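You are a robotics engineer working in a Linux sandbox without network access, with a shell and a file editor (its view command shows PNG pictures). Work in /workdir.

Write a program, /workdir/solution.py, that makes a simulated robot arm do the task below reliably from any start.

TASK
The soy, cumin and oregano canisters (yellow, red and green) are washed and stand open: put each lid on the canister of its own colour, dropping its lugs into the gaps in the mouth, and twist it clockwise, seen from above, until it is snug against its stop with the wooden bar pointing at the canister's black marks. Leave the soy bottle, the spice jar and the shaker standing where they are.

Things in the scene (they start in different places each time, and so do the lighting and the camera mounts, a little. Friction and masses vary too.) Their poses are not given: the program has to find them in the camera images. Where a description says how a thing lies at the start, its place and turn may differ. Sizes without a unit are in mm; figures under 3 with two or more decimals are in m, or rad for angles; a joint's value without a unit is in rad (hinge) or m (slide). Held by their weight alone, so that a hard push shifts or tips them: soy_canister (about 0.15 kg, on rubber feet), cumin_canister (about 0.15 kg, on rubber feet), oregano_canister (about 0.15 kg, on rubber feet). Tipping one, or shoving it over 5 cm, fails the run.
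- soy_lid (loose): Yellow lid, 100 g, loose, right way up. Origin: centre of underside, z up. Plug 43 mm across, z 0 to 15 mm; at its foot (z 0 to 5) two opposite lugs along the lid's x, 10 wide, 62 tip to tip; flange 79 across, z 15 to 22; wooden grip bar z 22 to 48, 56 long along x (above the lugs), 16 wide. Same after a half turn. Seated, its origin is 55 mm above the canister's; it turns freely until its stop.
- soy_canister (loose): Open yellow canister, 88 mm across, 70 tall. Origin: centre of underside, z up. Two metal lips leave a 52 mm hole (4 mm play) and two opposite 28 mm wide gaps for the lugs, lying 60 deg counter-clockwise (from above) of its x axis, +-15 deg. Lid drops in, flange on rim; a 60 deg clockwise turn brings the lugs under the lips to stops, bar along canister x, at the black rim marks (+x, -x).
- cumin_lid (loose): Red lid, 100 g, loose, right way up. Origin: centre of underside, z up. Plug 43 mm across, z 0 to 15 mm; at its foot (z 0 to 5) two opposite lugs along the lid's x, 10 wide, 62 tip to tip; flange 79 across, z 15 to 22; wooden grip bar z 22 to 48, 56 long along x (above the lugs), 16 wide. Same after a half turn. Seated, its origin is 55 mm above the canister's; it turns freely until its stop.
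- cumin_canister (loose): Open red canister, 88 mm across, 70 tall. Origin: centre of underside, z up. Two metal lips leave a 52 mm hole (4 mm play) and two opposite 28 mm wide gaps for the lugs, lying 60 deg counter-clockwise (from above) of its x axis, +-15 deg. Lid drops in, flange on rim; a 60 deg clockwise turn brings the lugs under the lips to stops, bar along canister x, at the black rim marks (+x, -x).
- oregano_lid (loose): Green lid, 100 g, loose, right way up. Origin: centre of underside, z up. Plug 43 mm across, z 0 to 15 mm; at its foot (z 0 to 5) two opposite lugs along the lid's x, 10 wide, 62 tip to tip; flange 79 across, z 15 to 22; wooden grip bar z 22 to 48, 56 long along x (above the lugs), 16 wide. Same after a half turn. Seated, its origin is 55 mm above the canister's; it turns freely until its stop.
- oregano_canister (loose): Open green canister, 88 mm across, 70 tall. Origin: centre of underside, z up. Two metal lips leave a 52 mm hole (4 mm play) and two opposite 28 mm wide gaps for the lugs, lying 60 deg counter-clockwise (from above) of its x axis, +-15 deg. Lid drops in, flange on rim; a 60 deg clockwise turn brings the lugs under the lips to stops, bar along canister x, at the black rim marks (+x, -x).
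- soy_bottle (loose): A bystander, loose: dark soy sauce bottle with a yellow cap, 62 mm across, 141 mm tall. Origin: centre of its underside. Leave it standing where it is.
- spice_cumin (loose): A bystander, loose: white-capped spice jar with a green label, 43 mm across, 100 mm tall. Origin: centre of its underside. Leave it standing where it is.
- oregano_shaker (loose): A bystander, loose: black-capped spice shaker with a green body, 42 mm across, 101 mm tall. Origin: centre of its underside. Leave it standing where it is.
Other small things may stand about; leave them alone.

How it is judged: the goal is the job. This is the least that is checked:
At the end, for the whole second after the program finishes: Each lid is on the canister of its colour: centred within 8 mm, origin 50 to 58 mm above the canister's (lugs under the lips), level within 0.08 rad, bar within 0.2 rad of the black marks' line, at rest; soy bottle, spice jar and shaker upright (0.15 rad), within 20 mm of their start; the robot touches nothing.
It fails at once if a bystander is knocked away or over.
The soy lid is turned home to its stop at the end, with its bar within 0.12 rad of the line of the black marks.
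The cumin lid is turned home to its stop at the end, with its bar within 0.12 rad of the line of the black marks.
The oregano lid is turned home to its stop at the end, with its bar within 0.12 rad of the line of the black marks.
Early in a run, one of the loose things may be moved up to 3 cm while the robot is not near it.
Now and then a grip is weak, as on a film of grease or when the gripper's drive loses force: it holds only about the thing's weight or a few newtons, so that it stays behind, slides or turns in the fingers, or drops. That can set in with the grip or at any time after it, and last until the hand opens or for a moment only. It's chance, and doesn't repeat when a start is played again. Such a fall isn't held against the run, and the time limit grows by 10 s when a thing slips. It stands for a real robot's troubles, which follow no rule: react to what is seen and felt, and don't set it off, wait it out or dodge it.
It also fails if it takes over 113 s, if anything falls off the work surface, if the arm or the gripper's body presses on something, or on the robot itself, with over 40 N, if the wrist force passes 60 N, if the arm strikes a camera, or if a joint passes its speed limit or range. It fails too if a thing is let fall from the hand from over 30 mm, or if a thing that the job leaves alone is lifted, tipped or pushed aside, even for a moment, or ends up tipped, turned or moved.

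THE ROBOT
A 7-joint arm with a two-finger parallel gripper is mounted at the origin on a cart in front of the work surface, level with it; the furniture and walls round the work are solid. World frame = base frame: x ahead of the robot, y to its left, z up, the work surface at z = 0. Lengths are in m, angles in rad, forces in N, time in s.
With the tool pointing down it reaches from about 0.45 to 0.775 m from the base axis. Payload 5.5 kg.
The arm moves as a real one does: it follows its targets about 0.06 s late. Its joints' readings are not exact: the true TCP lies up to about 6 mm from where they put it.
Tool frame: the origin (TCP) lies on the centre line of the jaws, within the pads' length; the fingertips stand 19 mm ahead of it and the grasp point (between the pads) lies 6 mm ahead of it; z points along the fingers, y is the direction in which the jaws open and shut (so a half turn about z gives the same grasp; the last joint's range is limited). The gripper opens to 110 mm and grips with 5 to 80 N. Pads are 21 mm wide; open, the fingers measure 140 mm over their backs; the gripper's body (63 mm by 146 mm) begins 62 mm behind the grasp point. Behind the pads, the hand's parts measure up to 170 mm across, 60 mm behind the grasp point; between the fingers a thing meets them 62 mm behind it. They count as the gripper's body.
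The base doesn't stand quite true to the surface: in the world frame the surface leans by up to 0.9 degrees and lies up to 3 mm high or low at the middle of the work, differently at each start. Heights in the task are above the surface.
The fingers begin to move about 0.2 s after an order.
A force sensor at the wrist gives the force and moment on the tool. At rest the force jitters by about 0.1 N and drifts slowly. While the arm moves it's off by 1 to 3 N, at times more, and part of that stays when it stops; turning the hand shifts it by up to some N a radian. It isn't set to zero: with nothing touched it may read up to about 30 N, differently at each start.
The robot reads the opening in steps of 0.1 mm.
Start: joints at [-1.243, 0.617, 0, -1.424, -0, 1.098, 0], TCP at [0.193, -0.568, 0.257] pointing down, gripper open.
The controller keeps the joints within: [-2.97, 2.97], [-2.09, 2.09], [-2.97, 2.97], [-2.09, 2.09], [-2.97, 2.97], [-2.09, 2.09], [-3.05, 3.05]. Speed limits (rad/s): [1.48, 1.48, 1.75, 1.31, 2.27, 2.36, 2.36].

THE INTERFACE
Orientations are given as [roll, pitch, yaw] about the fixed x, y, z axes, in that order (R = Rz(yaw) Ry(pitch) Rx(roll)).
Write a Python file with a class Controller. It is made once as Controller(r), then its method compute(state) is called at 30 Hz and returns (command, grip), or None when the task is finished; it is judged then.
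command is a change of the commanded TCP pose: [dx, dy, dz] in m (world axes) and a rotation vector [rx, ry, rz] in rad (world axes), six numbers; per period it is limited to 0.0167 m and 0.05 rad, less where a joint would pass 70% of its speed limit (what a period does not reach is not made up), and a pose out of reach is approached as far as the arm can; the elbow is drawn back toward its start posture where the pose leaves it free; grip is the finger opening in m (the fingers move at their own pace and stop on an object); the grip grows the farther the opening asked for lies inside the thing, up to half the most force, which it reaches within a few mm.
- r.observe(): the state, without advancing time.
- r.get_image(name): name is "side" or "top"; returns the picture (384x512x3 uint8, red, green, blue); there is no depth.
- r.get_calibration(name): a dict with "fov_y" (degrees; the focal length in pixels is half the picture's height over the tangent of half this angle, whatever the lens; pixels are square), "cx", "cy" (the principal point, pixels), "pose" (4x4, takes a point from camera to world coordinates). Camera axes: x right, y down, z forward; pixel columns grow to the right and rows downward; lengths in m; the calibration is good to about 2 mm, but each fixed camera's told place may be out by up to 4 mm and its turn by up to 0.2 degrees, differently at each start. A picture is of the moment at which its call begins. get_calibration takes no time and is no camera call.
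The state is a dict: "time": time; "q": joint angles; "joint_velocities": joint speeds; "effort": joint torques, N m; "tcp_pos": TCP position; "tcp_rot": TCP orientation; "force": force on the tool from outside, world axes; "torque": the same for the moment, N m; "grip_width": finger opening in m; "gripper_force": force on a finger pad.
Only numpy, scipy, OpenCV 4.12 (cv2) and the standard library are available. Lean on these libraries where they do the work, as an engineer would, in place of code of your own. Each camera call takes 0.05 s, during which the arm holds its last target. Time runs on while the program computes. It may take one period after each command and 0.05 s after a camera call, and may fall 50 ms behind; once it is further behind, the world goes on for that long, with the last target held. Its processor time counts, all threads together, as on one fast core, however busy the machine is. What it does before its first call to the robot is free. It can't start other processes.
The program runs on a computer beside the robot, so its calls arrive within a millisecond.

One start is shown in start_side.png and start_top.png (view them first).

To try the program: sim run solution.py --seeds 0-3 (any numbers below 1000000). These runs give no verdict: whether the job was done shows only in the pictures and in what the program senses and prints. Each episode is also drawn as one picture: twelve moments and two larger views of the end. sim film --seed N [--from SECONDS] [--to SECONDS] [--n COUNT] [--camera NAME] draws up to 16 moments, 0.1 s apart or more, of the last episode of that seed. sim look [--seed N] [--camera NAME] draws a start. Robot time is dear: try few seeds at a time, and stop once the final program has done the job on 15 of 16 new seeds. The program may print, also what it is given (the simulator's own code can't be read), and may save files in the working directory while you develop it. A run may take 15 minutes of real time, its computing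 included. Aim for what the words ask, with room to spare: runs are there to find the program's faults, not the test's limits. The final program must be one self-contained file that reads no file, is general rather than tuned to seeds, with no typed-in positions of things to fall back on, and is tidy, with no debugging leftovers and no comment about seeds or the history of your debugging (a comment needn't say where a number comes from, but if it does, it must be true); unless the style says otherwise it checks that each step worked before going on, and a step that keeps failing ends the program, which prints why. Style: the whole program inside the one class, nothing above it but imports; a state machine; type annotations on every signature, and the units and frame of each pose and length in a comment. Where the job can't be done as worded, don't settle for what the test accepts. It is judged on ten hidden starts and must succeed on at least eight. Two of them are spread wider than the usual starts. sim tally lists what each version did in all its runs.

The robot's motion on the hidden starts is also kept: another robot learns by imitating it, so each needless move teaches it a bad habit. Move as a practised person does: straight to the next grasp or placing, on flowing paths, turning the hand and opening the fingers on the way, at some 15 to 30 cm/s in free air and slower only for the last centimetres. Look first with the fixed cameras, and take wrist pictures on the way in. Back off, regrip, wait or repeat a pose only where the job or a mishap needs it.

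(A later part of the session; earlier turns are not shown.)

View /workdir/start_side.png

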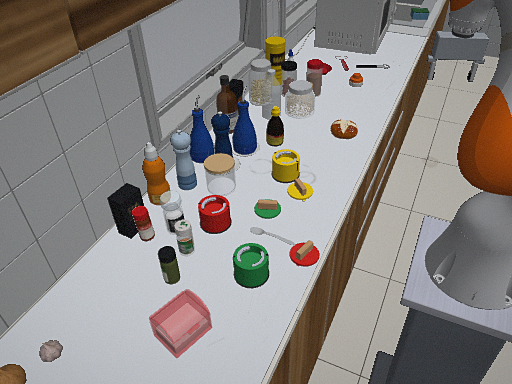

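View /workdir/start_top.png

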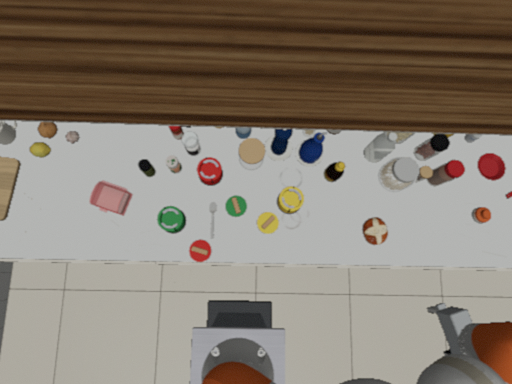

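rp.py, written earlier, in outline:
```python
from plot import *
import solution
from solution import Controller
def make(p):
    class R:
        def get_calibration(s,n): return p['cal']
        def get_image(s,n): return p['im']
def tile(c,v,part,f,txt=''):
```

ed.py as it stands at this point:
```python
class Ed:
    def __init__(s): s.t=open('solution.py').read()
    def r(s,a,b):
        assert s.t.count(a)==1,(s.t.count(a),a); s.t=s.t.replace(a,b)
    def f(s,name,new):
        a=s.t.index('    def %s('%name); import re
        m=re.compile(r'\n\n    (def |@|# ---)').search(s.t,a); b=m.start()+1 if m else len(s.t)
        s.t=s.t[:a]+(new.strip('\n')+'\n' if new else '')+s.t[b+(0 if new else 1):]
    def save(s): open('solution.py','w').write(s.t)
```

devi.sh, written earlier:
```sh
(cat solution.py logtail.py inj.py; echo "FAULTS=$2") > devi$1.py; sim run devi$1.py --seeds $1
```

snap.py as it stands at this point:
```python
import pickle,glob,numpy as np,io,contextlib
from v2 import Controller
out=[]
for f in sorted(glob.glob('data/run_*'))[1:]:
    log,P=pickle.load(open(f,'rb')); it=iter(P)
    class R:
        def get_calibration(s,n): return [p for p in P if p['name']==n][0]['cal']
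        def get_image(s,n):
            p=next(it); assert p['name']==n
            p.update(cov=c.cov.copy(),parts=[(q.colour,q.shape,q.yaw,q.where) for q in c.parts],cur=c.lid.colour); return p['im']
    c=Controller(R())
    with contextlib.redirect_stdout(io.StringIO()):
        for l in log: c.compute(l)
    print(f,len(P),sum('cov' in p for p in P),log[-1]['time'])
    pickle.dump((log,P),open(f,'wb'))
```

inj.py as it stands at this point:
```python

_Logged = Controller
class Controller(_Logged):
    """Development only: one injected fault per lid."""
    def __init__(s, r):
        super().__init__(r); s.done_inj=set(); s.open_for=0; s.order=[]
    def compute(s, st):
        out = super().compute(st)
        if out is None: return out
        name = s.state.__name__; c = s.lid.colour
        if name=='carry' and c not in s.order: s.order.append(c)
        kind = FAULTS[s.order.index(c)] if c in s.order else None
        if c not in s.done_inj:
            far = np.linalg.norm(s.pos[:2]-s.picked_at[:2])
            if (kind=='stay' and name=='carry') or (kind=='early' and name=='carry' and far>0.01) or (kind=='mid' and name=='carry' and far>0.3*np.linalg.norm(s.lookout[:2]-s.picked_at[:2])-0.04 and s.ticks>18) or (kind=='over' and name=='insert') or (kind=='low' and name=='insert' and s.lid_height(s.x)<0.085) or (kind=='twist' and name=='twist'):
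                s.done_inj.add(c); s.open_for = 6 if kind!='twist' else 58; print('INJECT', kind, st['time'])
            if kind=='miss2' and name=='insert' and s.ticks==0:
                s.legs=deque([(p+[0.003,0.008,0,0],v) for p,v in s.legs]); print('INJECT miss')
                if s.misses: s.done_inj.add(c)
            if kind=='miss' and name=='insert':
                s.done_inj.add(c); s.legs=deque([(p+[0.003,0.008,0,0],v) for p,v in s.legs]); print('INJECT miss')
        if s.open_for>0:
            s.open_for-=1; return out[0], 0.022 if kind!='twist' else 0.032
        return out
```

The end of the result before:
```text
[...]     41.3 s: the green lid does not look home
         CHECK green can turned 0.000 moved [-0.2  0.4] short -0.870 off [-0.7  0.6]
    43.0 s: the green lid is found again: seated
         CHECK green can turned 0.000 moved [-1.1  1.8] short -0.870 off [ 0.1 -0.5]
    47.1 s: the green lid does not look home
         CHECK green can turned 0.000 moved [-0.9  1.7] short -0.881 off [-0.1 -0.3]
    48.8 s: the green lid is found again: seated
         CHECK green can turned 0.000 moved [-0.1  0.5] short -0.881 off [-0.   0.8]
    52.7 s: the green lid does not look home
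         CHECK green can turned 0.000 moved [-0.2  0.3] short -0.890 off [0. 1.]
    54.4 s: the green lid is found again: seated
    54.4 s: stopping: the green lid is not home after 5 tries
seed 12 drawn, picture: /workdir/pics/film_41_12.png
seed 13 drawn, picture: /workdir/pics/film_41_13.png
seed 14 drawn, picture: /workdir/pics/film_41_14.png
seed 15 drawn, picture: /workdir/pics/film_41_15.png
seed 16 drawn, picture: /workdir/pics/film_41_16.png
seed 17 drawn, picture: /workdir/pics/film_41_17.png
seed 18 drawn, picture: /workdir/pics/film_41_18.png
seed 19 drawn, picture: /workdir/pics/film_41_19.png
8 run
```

```bash
cd /workdir; export OMP_NUM_THREADS=1; python3 - <<'E'
from rp import *
T=[]
n=len(glob.glob('data/run_*'))
for k in range(n-8,n):
    log,P=load(k); e=log[-1]['time']; print(k,e)
    want={33.8:[(20.4,'green'),(28.9,'green'),(33.8,'green')],54.4:[(18.8,'yellow'),(28.3,'green')],26.1:[(20,'green')]}
    for w,L in want.items():
        if abs(e-w)<0.06:
            for t,col in L:
                p=min([p for p in P if p['name']=='side'],key=lambda p:abs(p['s']['time']-t)); c,v=make(p)
                corner=np.round(c.project(c.camera(v,c.x),c.x[c.cans[col].slot]+[0,0,0.06]))-32
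                T.append(cv2.resize(c.cut(p['im'],corner,64)[:,:,::-1],None,fx=7,fy=7,interpolation=cv2.INTER_CUBIC)); cv2.putText(T[-1],'%d %.1f'%(k,t),(2,20),0,.7,(255,0,255),2)
    if abs(e-33.8)<0.06: table(log,6.5,8.6,3)
sheet(T,4)
E
```

View /workdir/a.png

View /workdir/pics/film_41_19.png

```text
17 26.1417
18 26.6417
19 26.6667
20 33.825
6.50 insert   [ 611.2 -389.3  102.9] e [ 0.7 -0.7 -1.6] yaw 1.044 0.003 F [-1.2 19.3  4. ] T [-0.14   0.07  -0.334] w 15.8 39.9
6.60 insert   [ 611.2 -389.3  101.1] e [ 0.7 -0.7 -1.7] yaw 1.044 0.003 F [-1.5 19.2  4. ] T [-0.138  0.058 -0.335] w 15.8 39.9
6.70 twist    [ 611.1 -389.1  100.8] e [ 0.2 -0.2  0.1] yaw 1.038 -0.001 F [-1.3 18.6  7. ] T [-0.196 -0.145 -0.362] w 15.8 39.9
6.80 twist    [ 610.6 -388.6  101. ] e [ 0.8 -0.7 -0.2] yaw 1.017 -0.016 F [-1.5 19.2  4.2] T [-0.121  0.071 -0.341] w 15.8 39.9
6.90 twist    [ 610.6 -388.6  101. ] e [ 0.9 -0.8 -0.2] yaw 0.961 -0.046 F [-2.6 19.6  5.1] T [-0.065  0.078 -0.329] w 15.8 39.9
7.00 twist    [ 610.8 -388.8  100.9] e [ 0.9 -0.8 -0.2] yaw 0.874 -0.073 F [-0.9 18.3  5.3] T [-0.041  0.093 -0.356] w 15.8 39.9
7.10 twist    [ 611.  -389.   100.9] e [ 0.8 -0.8 -0.2] yaw 0.775 -0.084 F [-2.  19.   4.6] T [-0.031  0.087 -0.375] w 15.8 39.9
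7.20 twist    [ 611.1 -389.   100.8] e [ 0.7 -0.7 -0.1] yaw 0.675 -0.085 F [-1.8 19.9  6.4] T [-0.027  0.109 -0.425] w 15.8 39.9
7.30 twist    [ 611.2 -389.1  100.8] e [ 0.7 -0.7 -0.1] yaw 0.575 -0.085 F [-1.8 19.8  5.7] T [-0.003  0.12  -0.465] w 15.8 39.9
7.40 twist    [ 611.2 -389.1  100.8] e [ 0.7 -0.7 -0.1] yaw 0.475 -0.085 F [-1.5 19.   6.6] T [ 0.026  0.14  -0.499] w 15.8 39.9
7.50 twist    [ 611.2 -389.   100.8] e [ 0.7 -0.7 -0.1] yaw 0.375 -0.085 F [-1.5 19.3  6.4] T [ 0.005  0.129 -0.536] w 15.8 39.9
7.60 twist    [ 611.1 -389.   100.7] e [ 0.7 -0.7 -0.1] yaw 0.275 -0.085 F [-2.2 18.5  6.1] T [-0.001  0.162 -0.55 ] w 15.8 39.9
7.70 twist    [ 611.1 -389.   100.7] e [ 0.7 -0.7 -0.1] yaw 0.177 -0.083 F [-0.9 19.4  4.8] T [ 0.022  0.175 -0.544] w 15.8 39.9
7.80 twist    [ 611.1 -389.   100.7] e [ 0.7 -0.7 -0.1] yaw 0.092 -0.071 F [-1.5 20.2  6.5] T [ 0.043  0.21  -0.547] w 15.8 39.9
7.90 twist    [ 611.1 -389.   100.7] e [ 0.7 -0.7 -0.1] yaw 0.030 -0.052 F [-1.2 19.4  5.8] T [ 0.037  0.234 -0.556] w 15.8 39.9
8.00 twist    [ 611.1 -389.   100.7] e [ 0.7 -0.7 -0.2] yaw -0.012 -0.035 F [-1.4 18.6  6.4] T [ 0.037  0.255 -0.558] w 15.8 39.9
8.10 twist    [ 611.2 -389.   100.6] e [ 0.7 -0.7 -0.2] yaw -0.043 -0.024 F [-1.8 19.1  6.6] T [ 0.153  0.189 -0.517] w 15.8 39.9
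8.20 twist    [ 611.1 -389.   100.7] e [ 0.7 -0.7 -0.2] yaw -0.063 -0.014 F [-1.4 19.1  6.4] T [ 0.145  0.228 -0.515] w 15.8 39.9
8.30 release  [ 611.2 -389.   100.6] e [ 0.7 -0.7 -0.2] yaw -0.071 -0.004 F [-1.4 19.7  6.5] T [ 0.084  0.235 -0.51 ] w 15.8 39.9
8.40 release  [ 611.2 -389.   100.6] e [ 0.7 -0.7 -0.2] yaw -0.073 0.002 F [-1.2 19.5  6.7] T [ 0.082  0.265 -0.49 ] w 15.8 39.9
8.50 approach [ 611.2 -389.   100.6] e [ 0.7 -0.7  0.1] yaw -0.073 0.003 F [-1.2 19.7  5.2] T [ 0.042  0.153 -0.558] w 30.1 0.0
8.60 approach [ 611.3 -389.2  101. ] e [ 0.5 -0.5  3.4] yaw -0.072 0.002 F [-0.7 19.4  4.4] T [ 0.016  0.144 -0.579] w 47.4 0.0
21 25.8
22 24.85
23 26.15
24 54.3583
```

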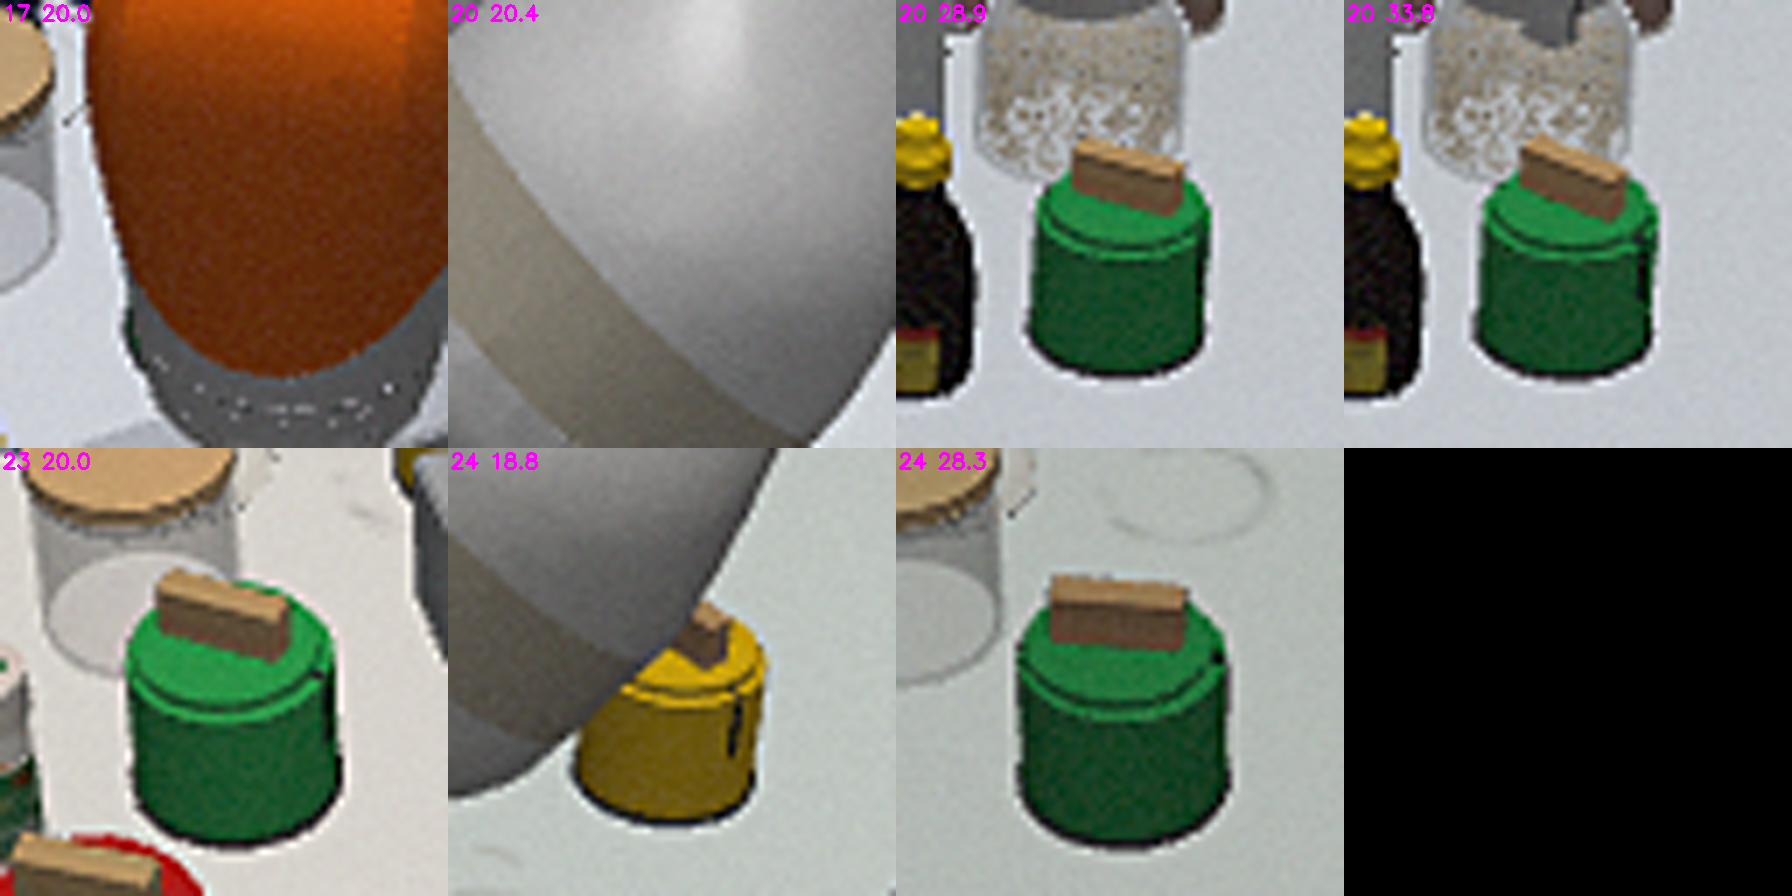

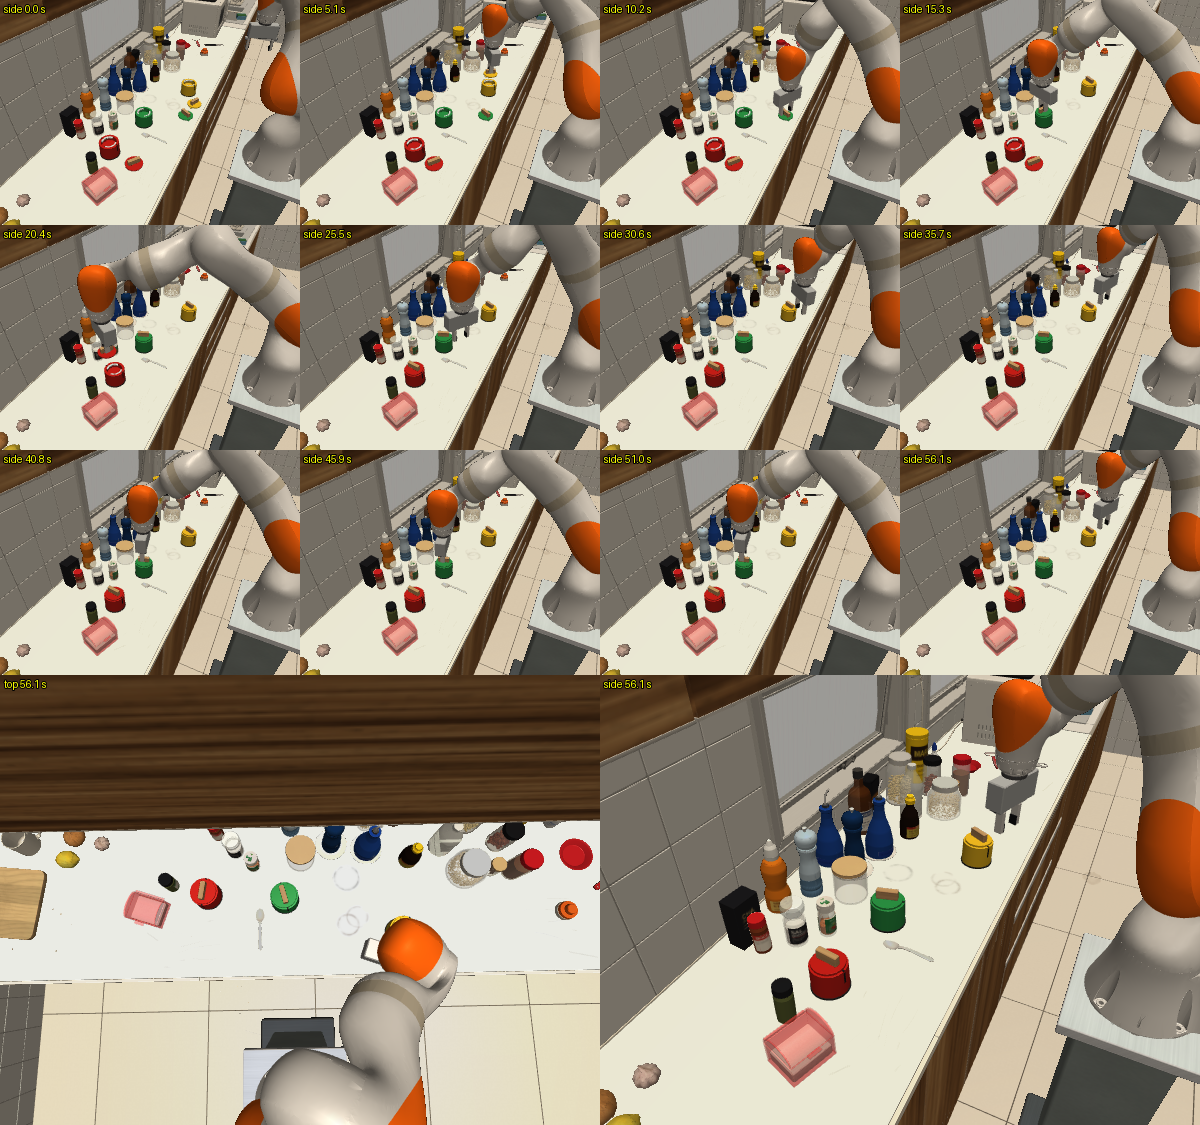

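```bash
cd /workdir; export OMP_NUM_THREADS=1; cat > e10.py <<'E'
from ed import Ed
e=Ed()
e.r('''        solids = []
        if np.linalg.norm(tcp''','''        solids = self.arm_links()
        if np.linalg.norm(tcp''')
e.r("solids = [tcp + points","solids += [tcp + points")
e.r('''    def axes(self''','''    def arm_links(self) -> list[np.ndarray]:
        """Points (m, world) whose hulls enclose the upper arm and the forearm."""
        base, shoulder_angle = self.readings["q"][:2]
        shoulder = np.array([0, 0, 0.36])
        elbow = shoulder + 0.42 * Rotation.from_euler("yz", [shoulder_angle, base]).apply([0, 0, 1])
        wrist = self.pos - self.rot.apply([0, 0, 0.265])
        ball = np.vstack([self.prism(self.arc(95), 0), self.prism(self.arc(67), -67, 67), self.prism(self.arc(1), -95, 95)])
        return [np.vstack([a + ball, b + ball]) for a, b in ((shoulder, elbow), (elbow, wrist))]

    def axes(self''')
e.r('''        if darkness[peak] < max(0.12, 2 * np.roll(darkness, -peak)[20:-20].max()):
''','''        if darkness[peak] < max(0.3, 2 * np.roll(darkness, -peak)[20:-20].max()) or abs(facing[peak]) < 0.65:
''')
e.r("the known yaw if they are unclear.","the known yaw unless they show clearly.")
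e.r('''        return -0.3 < self.near(bar_yaw, marks_yaw) - marks_yaw < self.HOME''','''        return self.near(bar_yaw, marks_yaw + self.TWIST / 2) - marks_yaw < self.HOME''')
e.r('''        if not self.is_seated(lid, can):
            self.x[self.lid.slot], self.can.shape = perched, "open"
            return
''','''        if not self.good(lid):      # hidden from the side: a twist is harmless, but a lift could take the canister along
            self.lid.where = "home" if self.is_home(self.lid.yaw, self.can.yaw) else "seated"
            return
        if not self.is_seated(lid, can):
            self.x[self.lid.slot], self.can.shape = perched, "open"
            return
''')
e.r("            if lid.seen < 0.85:\n","            if lid.seen < 0.85 and self.is_home(part.yaw, self.cans[colour].yaw):\n")
e.r("if self.steady > 3 and self.state in (self.approach, self.descend, self.carry, self.resurvey):","if self.steady > 3 and self.state not in (self.twist, self.release):")
e.r("[1, 1, 1, 0.1]) > 0.001:","[1, 1, 1, 0.1]) > 0.0005:")
e.r('''        self.give = 0.0

''','''        self.give, self.steady = 0.0, 0

''')
e.r("# periods since time last skipped","# periods since the last halt or pause")
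e.save()
E
python3 e10.py; python3 - <<'E'
from rp import *
n=len(glob.glob('data/run_*'))
for k in list(range(5,13))+list(range(n-8,n)):
    log,P=load(k); out=[]; done=set()
    for p in P:
        if p['name']=='side' and p['state'] in('close','inspect','approach','carry') and p['s']['time']<27.5:
            c,v=make(p)
            if p['state'] in ('approach','carry'):
                for q in (c.lid,c.can,c.hand):
                    if q.shape!='closed' and q.where in ('table','hand','arm') and (q is not c.can or p['state']=='carry'):
                        f=c.track(v,q)
                        if not c.good(f) or f.seen<0.4: out.append('BAD %s %s %.2f %.2f'%(p['state'],q.shape,f.score,f.seen))
                continue
            for col,l in c.lids.items():
                if l.where in('twisted','home') and col not in done:
                    can=c.cans[col]; c.x[l.slot]=c.x[can.slot]+[0,0,.055]; f=c.track(v,l)
                    if f.seen<0.85: continue
                    done.add(col); pos=c.closed_place(v,can); m=c.find_marks(v,can,pos)
                    out.append('%s s%.2f %s bar %.2f marks %s'%(col[0],f.score,c.is_seated(f,pos),c.near(f.angle,can.yaw)-can.yaw,'--' if m==can.yaw else '%.2f'%(m-can.yaw)))
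    print(k,' | '.join(out))
log,P=load(n-1); p=[p for p in P if p['state']=='close'][-1]; c,v=make(p)
cv2.imwrite('a.png',cv2.resize(np.uint8(p['im'][:,:,::-1]*(0.5+0.5*c.unhidden(v,c.lids['yellow'],c.x[c.cans['yellow'].slot]+[0,0,.055])[...,None])),None,fx=2,fy=2))
E
```

View /workdir/a.png

```text
5 y s0.80 True bar -0.08 marks -0.07 | r s0.83 True bar -0.08 marks -0.08 | g s0.83 True bar -0.09 marks --
6 r s0.80 True bar -0.08 marks -- | g s0.82 True bar -0.08 marks -0.06
7 y s0.78 True bar -0.08 marks -- | r s0.85 True bar -0.09 marks -- | g s0.85 True bar -0.08 marks -0.05
8 y s0.79 True bar -0.06 marks -- | r s0.86 True bar -0.03 marks -- | g s0.83 True bar -0.09 marks -0.06
9 y s0.82 True bar -0.08 marks -0.06 | r s0.82 True bar -0.07 marks -- | g s0.83 True bar -0.05 marks --
10 y s0.83 True bar -0.09 marks -- | r s0.82 True bar -0.08 marks -0.06 | g s0.82 True bar -0.06 marks -0.06
11 
12 y s0.77 True bar -0.05 marks -0.05 | r s0.77 True bar -0.08 marks -- | g s0.76 True bar -0.08 marks --
17 g s0.84 True bar -0.07 marks -0.06 | y s0.80 True bar -0.08 marks -0.05 | r s0.85 True bar -0.10 marks --
18 y s0.80 True bar -0.07 marks -- | r s0.83 True bar -0.07 marks -0.07 | g s0.86 True bar -0.09 marks --
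19 r s0.78 True bar -0.07 marks -- | g s0.81 True bar -0.08 marks -- | y s0.80 True bar -0.09 marks -0.06
20 
21 r s0.86 True bar -0.09 marks -- | y s0.81 True bar -0.08 marks -0.06 | g s0.86 True bar -0.09 marks --
22 y s0.78 True bar -0.07 marks -0.03 | r s0.84 True bar -0.08 marks -- | g s0.84 True bar -0.08 marks -0.04
23 r s0.77 True bar -0.09 marks -- | g s0.82 True bar -0.09 marks -- | y s0.81 True bar -0.08 marks -0.05
24
```

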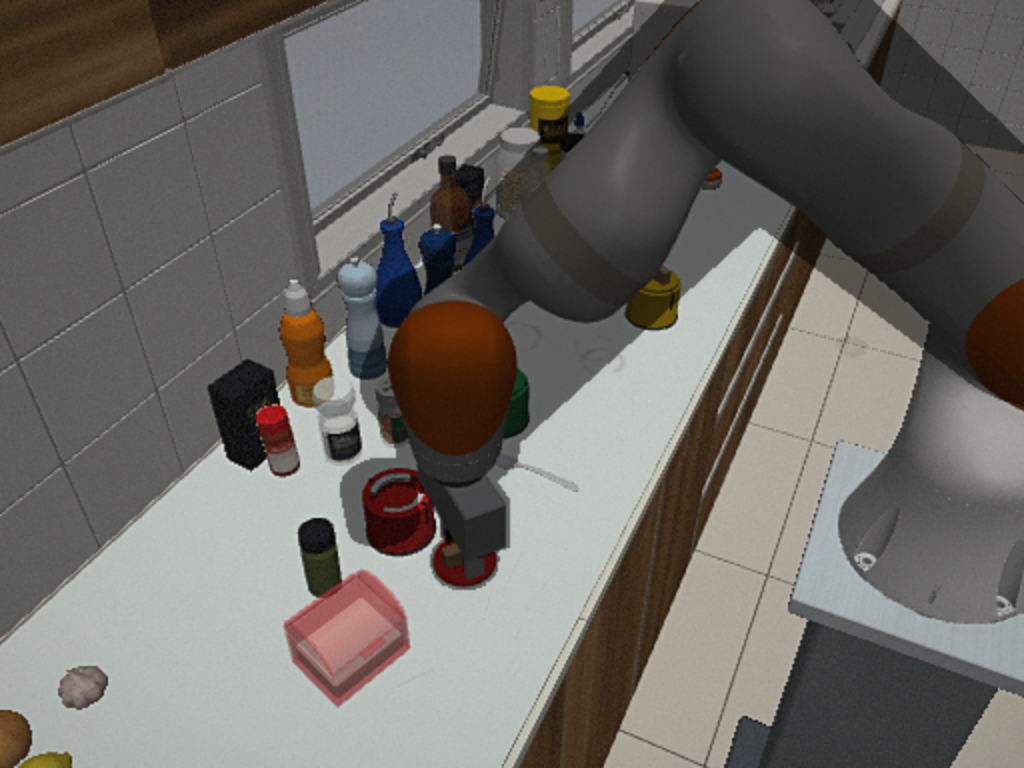

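```bash
cd /workdir; export OMP_NUM_THREADS=1; cat > e11.py <<'E'
from ed import Ed
e=Ed()
e.r("self.prism(self.arc(95), 0), self.prism(self.arc(67), -67, 67), self.prism(self.arc(1), -95, 95)","self.prism(self.arc(78), 0), self.prism(self.arc(55), -55, 55), self.prism(self.arc(1), -78, 78)")
e.save()
s=open('inj.py').read()
s=s.replace("            if kind=='miss' and name=='insert':","""            if kind=='perch' and name=='insert':
                if s.ticks==0: s.legs=deque([(p+[0.004,-0.009,0,0],v) for p,v in s.legs])
                if s.lid_height(s.x)<0.13: s.done_inj.add(c); s.open_for=6; print('INJECT perch')
            if kind=='miss' and name=='insert':""")
open('inj.py','w').write(s)
E
python3 e11.py; bash devi.sh 20 "['perch','none','perch']"; sed -n 1,470p solution.py
```

```text
seed 20: stopped at 6.92 s: the force at the wrist passed 60 N (6.92 s, 0.17 s of it while the program computed)
  peaks (forces smoothed over 0.04 s; joint_speed as a share of its limit): {'wrist_N': 63.28, 'joint_speed': 0.42}
  printed:
    INJECT perch
    6.7 s: the red lid has left the fingers
seed 20 drawn, picture: /workdir/pics/film_42_20.png
1 run
from collections import deque
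from dataclasses import dataclass
from itertools import permutations
from typing import Any, Callable, Optional

import cv2
import numpy as np
from scipy import ndimage
from scipy.spatial.transform import Rotation


class Controller:
    """Closes three bayonet canisters, each with the lid of its own colour.

    States per lid: approach, descend, close, carry, insert, twist, release; inspect ends the job.
    A mishap leads through set_down and let_go to step_aside and resurvey, and so back to approach.

    Parts are located by fitting rendered models to the pictures. A Kalman filter joins the fits and the
    felt heights into one estimate of the parts, the surface and the cameras' errors. Lid and canister are
    measured in the same side picture just before they meet, so errors of arm and camera cancel.

    Lengths are in m, angles in rad, forces in N and times in s unless marked. "World" is the base frame
    as the joint readings give it. A "pose" is the TCP's [x, y, z, yaw] in the world, tool pointing down.
    A "leg" is (pose, speed): m/s, or rad/s for a turn on the spot.
    """

    PERIOD = 1 / 30                 # s
    COLOURS = {"yellow": (53, 15), "red": (0, 14), "green": (135, 35)}  # hue and its tolerance, degrees
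    MAX_TRIES = 5                   # approaches to one lid

    SEAT = 0.055                    # m, seated lid's origin above the canister's
    LIPS = 0.069                    # m, top of the lips above the canister's origin
    FLANGE_TOP = 0.022              # m, above the lid's origin
    BAR_WIDTH, PAD_WIDTH = 0.016, 0.021     # m
    TWIST = np.pi / 3               # rad, from the gaps to the stop
    SNUG = 0.07                     # rad, turned beyond the marks so that the lugs bear on their stops
    HOME = 0.10                     # rad, most by which a finished bar may be seen short of the marks

    GRIP_HEIGHT = 0.050             # m, TCP above the lid's origin
    GRIP_HEIGHT_CROWDED = 0.056     # m, the same where the hand must clear a closed canister
    CROWDED = 0.115                 # m, distance between centres below which it must
    FINGERTIP = 0.019               # m, along tool z
    OPENING = 0.050                 # m, between the pads
    CLEAR = 0.125                   # m, above the surface: clears jars and closed canisters
    CLEAR_TALL = 0.165              # m, above the surface: clears the soy bottle
    INNER_REACH = 0.45              # m, from the base axis
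    FAST, MEDIUM, CREEP = 0.28, 0.16, 0.018     # m/s
    TURN_RATE = 1.2                 # rad/s
    FULL_GRIP = 36.0                # N on a pad; with less, the lid may slide
    TOUCH, PRESS = 6.0, 3.0         # N, upward on the tool: contact, and the load kept while twisting

    # Filter state, world frame: each camera's shift (m) and turn (rad); the surface's height (m) and its
    # slopes in x and y; each part's origin (m; in the tool frame while it is held); the true TCP less its reading (m).
    CAMERA_SLOTS = {"side": slice(0, 6), "top": slice(6, 12)}
    SURFACE, ARM = slice(12, 15), slice(33, 36)
    ARM_DRIFT = np.array([0.008, 0.008, 0.005])     # change of that last error, m per m travelled

    BACKGROUND, DARK, WALL, FACE, MOUTH, TRIM_SIDE, TRIM = range(7)  # evenly coloured areas of a model
    PATCH, FINE = 64, 4             # px across a fitted patch, and samples along one px
    FOCUS = {"lid": 0.028, "open": 0.062, "closed": 0.040, "hand": 0.060}   # m above an origin: the point measured

    @dataclass(eq=False)
    class Part:
        colour: str
        shape: str                  # name of its model
        slot: slice                 # its origin in the filter state
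        yaw: float = 0.0            # rad, world, of its x axis
        where: str = "unknown"      # or: table, hand, perched (on a canister), seated, twisted, home
        tries: int = 0

    @dataclass
    class View:
        name: str
        focal: float                # px
        centre: np.ndarray          # px
        pose: np.ndarray            # 4x4, camera to world, m
        image: np.ndarray
        white: np.ndarray           # colour of the bare surface

    @dataclass
    class Fit:
        pos: np.ndarray             # m, world, the part's origin
        angle: float                # rad: yaw in the world; for a held lid, pitch about tool y
        score: float                # 0 to 1, likeness to the picture
        seen: float                 # share of the part that nothing known hides

    def __init__(self, r: Any) -> None:
        cv2.setNumThreads(1)
        self.r = r
        self.models = self.build_models()
        self.cells = 7 * np.arange(self.PATCH ** 2).reshape(self.PATCH, -1).repeat(self.FINE, 0).repeat(self.FINE, 1)
        self.lids = {c: self.Part(c, "lid", slice(15 + 6 * i, 18 + 6 * i)) for i, c in enumerate(self.COLOURS)}
        self.cans = {c: self.Part(c, "open", slice(18 + 6 * i, 21 + 6 * i)) for i, c in enumerate(self.COLOURS)}
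        self.parts = [*self.cans.values(), *self.lids.values()]
        self.hand = self.Part("grey", "hand", self.ARM, where="arm")
        self.todo: list[str] = []
        self.lid, self.can = self.parts[3], self.parts[0]   # the pair being worked on
        self.tall = np.empty((0, 2))                        # m, world xy covered by bottles

        self.x = np.zeros(36)
        self.cov = np.diag(np.r_[([0.003] * 3 + [0.002] * 3) * 2, 0.002, 0.009, 0.009, [0.1] * 18, [0.003] * 3] ** 2)
        self.drifted_to: Optional[np.ndarray] = None        # m, world, TCP when the arm's error was last widened

        self.readings: dict = {}
        self.pos, self.rot = np.zeros(3), Rotation.identity()   # measured TCP: m, world
        self.lifts: deque = deque(maxlen=8)                     # N, recent forces along world z
        self.unloaded = 0.0                                     # N, that force with nothing touched
        self.grip = self.OPENING

        self.legs: deque = deque()
        self.kernel = np.hanning(17)[1:-1] / np.hanning(17).sum()
        self.trail: deque = deque(maxlen=len(self.kernel))      # last poses along the legs, before smoothing
        self.sent: deque = deque(maxlen=3)                      # last poses commanded
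        self.sent_rot = Rotation.identity()
        self.lean = Rotation.identity()                         # of the surface in the world
        self.give = 0.0                                         # m, world z, yielded to the load in a twist
        self.steady = 0                                         # periods since the last halt or pause

        self.grasp_yaw = self.drop_yaw = 0.0                    # rad, world: which half turn the hand uses
        self.picked_at = np.zeros(3)                            # m, world, where the held lid lay
        self.lookout = np.zeros(4)                              # pose from which the held lid is measured
        self.from_table = False                                 # the held lid was taken from the surface
        self.weak = False                                       # the grip has been weak since it closed
        self.misses = 0                                         # failed insertions in this grasp
        self.surveyed = False                                   # the lid was just found with the arm aside
        self.state: Optional[Callable[[], None]] = self.survey
        self.ticks = 0                                          # periods spent in the state

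    def compute(self, state: dict) -> Optional[tuple[np.ndarray, float]]:
        on_time = state["time"] - self.readings.get("time", 0.0) < 1.1 * self.PERIOD
        self.steady = self.steady + 1 if on_time else 0
        self.readings = state
        self.pos, self.rot = np.array(state["tcp_pos"]), Rotation.from_euler("xyz", state["tcp_rot"])
        self.lifts.append(state["force"][2])
        self.weak |= state["gripper_force"] < self.FULL_GRIP and self.ticks > 2
        if not self.sent:
            self.sent.extend([np.r_[self.pos, state["tcp_rot"][2]]] * 3)
            self.sent_rot = self.rot
            self.halt(self.sent[-1])
        self.ticks += 1
        self.state()
        return None if self.state is None else (self.advance(), self.grip)

    # ------------------------------------------------------------------ states

    def enter(self, state: Optional[Callable[[], None]]) -> None:
        self.state, self.ticks = state, 0

    def note(self, message: str) -> None:
        print(f"{self.readings['time']:.1f} s: {message}")

    def give_up(self, reason: str) -> None:
        self.note(f"stopping: {reason}")
        self.enter(None)

    def survey(self) -> None:
        """Find all parts with both cameras and choose the order of the work."""
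        top, side = self.look("top"), self.look("side")
        fits = {part: self.search(top, part) for part in self.parts}
        missing = [f"{p.colour} {'lid' if p.shape == 'lid' else 'canister'}" for p in fits if not self.good(fits[p])]
        if missing:
            if self.ticks >= 3:
                self.give_up("cannot find the " + ", ".join(missing))
            return
        for part, fit in fits.items():
            part.where = "table"
            self.relocate(top, part, fit)
        for part in self.parts:
            self.refresh(side, part)
        self.tall = self.find_bottles(top)
        _, slope_x, slope_y = self.x[self.SURFACE]
        self.lean = Rotation.from_rotvec([slope_y, -slope_x, 0])
        self.todo = list(min(permutations(self.COLOURS), key=self.order_cost))
        self.next_lid()

    def next_lid(self) -> None:
        """Set off for the next lid, or rise clear of the last one."""
        if not self.todo:
            self.go([(np.r_[self.trail[-1][:2], max(self.trail[-1][2], 0.2), self.trail[-1][3]], self.MEDIUM)])
            return self.enter(self.inspect)
        self.lid, self.can = self.lids[self.todo[0]], self.cans[self.todo[0]]
        if self.lid.where == "unknown":
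            return self.make_room()
        self.lid.tries += 1
        if self.lid.tries > self.MAX_TRIES:
            return self.give_up(f"the {self.lid.colour} lid is not home after {self.MAX_TRIES} tries")
        self.choose_yaws()
        self.grip, self.misses = self.OPENING, 0
        goal = self.grasp_pose()
        self.go(self.hop(goal, self.FINGERTIP) + [(goal + [0, 0, 0.04, 0], self.FAST)])
        self.enter(self.approach)

    def approach(self) -> None:
        """Fly to the lid and, on the way in, check that it still lies there."""
        if np.linalg.norm(self.grasp_pose()[:2] - self.pos[:2]) > 0.04 and not self.arrived():
            return
        if self.ticks < 3:
            return
        side = self.look("side")
        self.see_hand(side)
        confirmed = self.lid.where == "table" and self.refresh(side, self.lid)
        if not confirmed and not self.surveyed:
            self.note(f"the {self.lid.colour} lid is not where it was")
            return self.make_room()
        self.surveyed = False
        goal = self.grasp_pose()
        above = np.r_[goal[:2], max(self.pos[2] - 0.02, goal[2] + 0.04), goal[3]]
        overhead = np.linalg.norm(self.trail[-1][:2] - goal[:2]) < 0.006
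        self.go([(above, self.FAST)] * (not overhead) + [(goal + [0, 0, 0.01, 0], 0.2), (goal, 0.05)])
        self.enter(self.descend)

    def descend(self) -> None:
        """Lower the fingers round the bar; they are ordered shut as the hand arrives."""
        if self.ticks == 1:
            self.unloaded = np.mean(self.lifts)
        if self.load() > 2 * self.TOUCH:
            self.note(f"the hand is blocked above the {self.lid.colour} lid")
            self.halt(self.pose() + [0, 0, 0.002, 0])
            if self.pos[2] > self.grasp_pose()[2] + 0.008:
                return self.make_room()
        elif not self.arrived(0.004):
            return
        self.grip = 0.0
        self.enter(self.close)

    def close(self) -> None:
        """Wait for a firm grip on the bar; meanwhile, check the lids already on."""
        if self.ticks == 6 and any(lid.where == "twisted" for lid in self.lids.values()):
            self.check_twisted(self.look("side"))
        width, firm = self.readings["grip_width"], self.readings["gripper_force"] > 15
        on_bar = abs(width - self.BAR_WIDTH) < 0.003
        if not (on_bar and firm):
            if self.ticks < 24:
                return
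            if not on_bar:
                self.note(f"the fingers missed the {self.lid.colour} lid's bar ({1000 * width:.0f} mm apart)")
                return self.start_release("unknown")
        seated = self.lid.where == "seated"
        self.take_in_hand()
        if seated:
            self.start_twist()
        else:
            self.start_carry()

    def start_carry(self) -> None:
        """Head for a point over the canister from which the side camera sees lid and canister apart."""
        ray = self.r.get_calibration("side")["pose"][:3, 3] - self.x[self.can.slot]
        height = np.clip(0.068 + 0.084 * (ray[2] - 0.1) / np.hypot(*ray[:2]), self.CLEAR, self.CLEAR_TALL)
        goal = self.lookout = self.drop_pose(height)
        self.go(self.hop(goal, self.x[self.lid.slot][2]) + [(goal, self.FAST), (goal - [0, 0, 0.012, 0], 0.04)])
        self.enter(self.carry)

    def carry(self) -> None:
        """Carry the lid; over the canister, measure both in one picture and line them up."""
        if self.dropped():
            return
        off = self.pos - self.lookout[:3]
        if not self.arrived() and (len(self.legs) > 1 or np.linalg.norm(off[:2]) > 0.004 or abs(off[2]) > 0.012):
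            return
        side = self.look("side")
        self.see_hand(side)
        fit = self.track(side, self.lid)
        self.refresh(side, self.can)
        if self.good(fit):
            if abs(fit.angle) > 0.12:
                self.note(f"the {self.lid.colour} lid has tilted in the fingers")
                return self.start_set_down()
            if self.surprise(side, self.lid, fit) > (2 if self.weak else 3.5):
                self.note(f"the {self.lid.colour} lid has slid in the fingers")
                self.allow_for_slide()
            self.sighted(side, self.lid, fit)
        doubt = np.sqrt(self.linearise(self.lid_height, 0.0)[2].item()) if self.good(fit) else 0.008
        mouth = self.drop_pose(self.LIPS + 0.005 + 2 * doubt)
        overhead = np.linalg.norm(self.trail[-1][:2] - mouth[:2]) < 0.006
        slack = self.x[self.lid.slot][2] - self.FLANGE_TOP - self.FINGERTIP     # m the lid can be pushed up the fingers
        self.go([(np.r_[mouth[:2], self.trail[-1][2], mouth[3]], self.MEDIUM)] * (not overhead)
                + [(mouth, self.MEDIUM), (self.drop_pose(self.SEAT - slack - 0.01), self.CREEP)])
        self.unloaded = np.mean(self.lifts)
        self.enter(self.insert)

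    def insert(self) -> None:
        """Lower the lid until it touches; the height tells the flange on the rim from the plug on the lips."""
        if self.dropped() or not (self.touched() or self.arrived()):
            return
        height = self.lid_height(self.x)
        self.halt(self.pose() + [0, 0, 0.0002, 0])
        seated = height < (self.SEAT + self.LIPS) / 2
        level = self.SEAT if seated else self.LIPS
        if height < level - 0.003 or height > level + 0.005:
            self.allow_for_slide()
        self.update(self.lid_height, level + 0.0004, 0.0007)    # never quite level, a lid touches a little early
        if seated:
            return self.start_twist()
        self.misses += 1
        self.note(f"the {self.lid.colour} lid met the canister {1000 * (height - self.SEAT):.0f} mm above its seat")
        if self.misses < 2:
            self.start_carry()
        else:
            self.start_set_down()

    def start_twist(self) -> None:
        """Centre the lid and turn it clockwise about the canister's axis, easing into the stop."""
        start = self.trail[-1]
        home = min(self.near(self.can.yaw, start[3] - self.TWIST / 2) - self.SNUG, start[3])
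        yaws = [*np.linspace(start[3], min(home + 0.12, start[3]), 6)[1:], home]
        self.go([(np.r_[self.centred(yaw)[:2], start[2], yaw], rate) for yaw, rate in zip(yaws, [1.0] * 5 + [0.35])])
        self.enter(self.twist)

    def twist(self) -> None:
        """Keep a light load on the rim, so that the lugs stay below the lips."""
        self.give = np.clip(self.give + np.clip(6e-6 * (self.load() - self.PRESS), -5e-5, 2e-4), -0.003, 0.003)
        if self.dropped():
            return
        if self.arrived(0.0005):
            self.can.shape = "closed"
            self.todo.pop(0)
            self.start_release("twisted")
            self.x[self.lid.slot] = self.x[self.can.slot] + [0, 0, self.SEAT]

    def start_release(self, where: str) -> None:
        self.let_go(where)
        self.enter(self.release)

    def release(self) -> None:
        """Leave as soon as the pads are off the bar."""
        if self.readings["grip_width"] > self.BAR_WIDTH + 0.004 and self.ticks > 5:
            self.halt(self.sent[-1])
            self.next_lid()
        elif self.ticks > 60:
            self.give_up("the fingers do not open")

    def inspect(self) -> None:
        """With the hand clear, make sure that every lid is home."""
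        if not self.arrived(0.002):
            return
        self.check_twisted(self.look("side"))
        if self.todo:
            return self.next_lid()
        for lid in self.lids.values():
            if lid.where != "home":
                self.note(f"the {lid.colour} lid was felt to seat, but is hidden from the cameras")
        self.note("all lids are on")
        self.enter(None)

    # ------------------------------------------------------------------ recovery

    def dropped(self) -> bool:
        """Start the search for the lid if the fingers have closed on nothing."""
        if self.readings["grip_width"] > self.BAR_WIDTH - 0.005:
            return False
        self.note(f"the {self.lid.colour} lid has left the fingers")
        self.let_go("unknown")
        self.go([])
        self.enter(self.glance)
        return True

    def glance(self) -> None:
        """A lid that only stayed behind can be found without moving the arm away."""
        if self.ticks < 15:
            return
        if self.from_table and np.linalg.norm(self.x[self.lid.slot][:2] - self.picked_at[:2]) < 0.04:
            self.x[self.lid.slot], self.lid.where = self.picked_at, "table"
            side = self.look("side")
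            fit = self.track(side, self.lid)
            self.surveyed = self.good(fit) and fit.score > 0.75
            if self.surveyed:
                self.relocate(side, self.lid, fit)
            else:
                self.lid.where = "unknown"
        self.next_lid()

    def start_set_down(self) -> None:
        """Put the lid back where it lay on the surface, to take it afresh."""
        goal = np.r_[self.picked_at[:2], self.surface(self.x, self.picked_at), self.grasp_yaw]
        goal[2] += self.x[self.lid.slot][2]
        self.go(self.hop(goal, self.x[self.lid.slot][2] + 0.01)
                + [(goal + [0, 0, 0.025, 0], self.MEDIUM), (goal - [0, 0, 0.02, 0], self.CREEP)])
        self.enter(self.set_down)

    def set_down(self) -> None:
        if self.dropped():
            return
        if len(self.legs) > 2:
            self.unloaded = np.mean(self.lifts)
        elif self.touched() or self.arrived():
            self.halt(self.pose() + [0, 0, 0.0005, 0])
            self.start_release("unknown")

    def make_room(self) -> None:
        """Swing the arm out of the cameras' way, to the side away from the pair in work."""
        self.let_go("unknown")
        bearings = [np.arctan2(p[1], p[0]) for p in (self.pos, self.x[self.can.slot], self.picked_at)]
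        now, aside = bearings[0], max(min(bearings) - 0.6, -1.2)
        goal = np.r_[0.48 * np.cos(aside), 0.48 * np.sin(aside), 0.2, self.trail[-1][3] + aside - now]
        self.go(self.hop(goal, self.FINGERTIP))
        self.enter(self.resurvey)

    def resurvey(self) -> None:
        """Find the lid again, on the surface or on a canister."""
        if not self.arrived(0.002) or self.ticks < 10:
            return
        top, side = self.look("top"), self.look("side")
        self.tall = np.unique(np.vstack([self.tall, self.find_bottles(top)]), axis=0)
        self.can.shape = "open"
        if not self.find_lid(top):
            self.lid.tries += 1
            if self.lid.tries > self.MAX_TRIES:
                return self.give_up(f"cannot find the {self.lid.colour} lid right way up and within reach")
            return self.make_room()
        if self.lid.where == "table":
            self.refresh(top, self.can)
        elif self.apart(self.lid, self.can) < 0.012:
            self.check_seat(side)
        self.note(f"the {self.lid.colour} lid is found again: {self.lid.where}")
        if self.lid.where == "home":
            self.todo.pop(0)
        self.surveyed = self.lid.where != "home"
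        self.next_lid()

    def find_lid(self, top: View) -> bool:
        """Look for the lid from above; one that lies over a canister is taken to rest on its lips."""
        found = [(self.search(top, self.lid), "table")]
        for can in self.cans.values():
            if found[0][0] is not None and np.linalg.norm(found[0][0].pos[:2] - self.x[can.slot][:2]) < 0.06:
                found[0] = (None, "table")
            for offset in np.vstack([[0, 0], self.arc(12, 0, 300, 6)]):
                pos = self.x[can.slot] + self.prism(offset[None], 66)[0]
                found.append((self.fit(top, self.lid, pos, None, self.unhidden(top, self.lid, pos)), "perched"))
        found = [(fit, where) for fit, where in found if self.good(fit)]
        if found:
            fit, self.lid.where = max(found, key=lambda pair: pair[0].score)
            self.relocate(top, self.lid, fit)
        return bool(found)

    def check_seat(self, side: View) -> None:
        """Tell from the side whether a lid found over its canister's mouth has dropped in, and how far it is turned."""
        perched = self.x[self.lid.slot].copy()
        self.x[self.lid.slot], self.can.shape = self.x[self.can.slot] + [0, 0, self.SEAT], "closed"
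        lid, can = self.track(side, self.lid), self.closed_place(side, self.can)
        if not self.good(lid):      # hidden from the side: a twist is harmless, but a lift could take the canister along
            self.lid.where = "home" if self.is_home(self.lid.yaw, self.can.yaw) else "seated"
            return
        if not self.is_seated(lid, can):
            self.x[self.lid.slot], self.can.shape = perched, "open"
            return
        self.x[self.can.slot], self.can.yaw = can, self.find_marks(side, self.can, can)
        self.lid.where = "home" if self.is_home(lid.angle, self.can.yaw) else "seated"
        self.relocate(side, self.lid, lid, 0.0005)

    def check_twisted(self, side: View) -> None:
        """Confirm by sight the lids twisted so far; one that is not home goes back on the list."""
        for colour, part in self.lids.items():
            if part.where != "twisted":
                continue
            lid = self.track(side, part)
            if lid.seen < 0.85 and self.is_home(part.yaw, self.cans[colour].yaw):
                continue
            can = self.closed_place(side, self.cans[colour])
            bar = part.yaw if abs(self.near(lid.angle, part.yaw) - part.yaw) < 0.12 else lid.angle   # the hand's is finer
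            if self.is_seated(lid, can) and self.is_home(bar, self.find_marks(side, self.cans[colour], can)):
                part.where = "home"
            else:
                self.note(f"the {colour} lid does not look home")
                part.where = "unknown"
                self.todo.append(colour)

    def closed_place(self, side: View, can: Part) -> np.ndarray:
        """Origin of a closed canister (m, world): as seen, or as last known if it is partly hidden."""
        fit = self.track(side, can)
        return fit.pos if fit.score > 0.75 and fit.seen > 0.8 else self.x[can.slot].copy()
```

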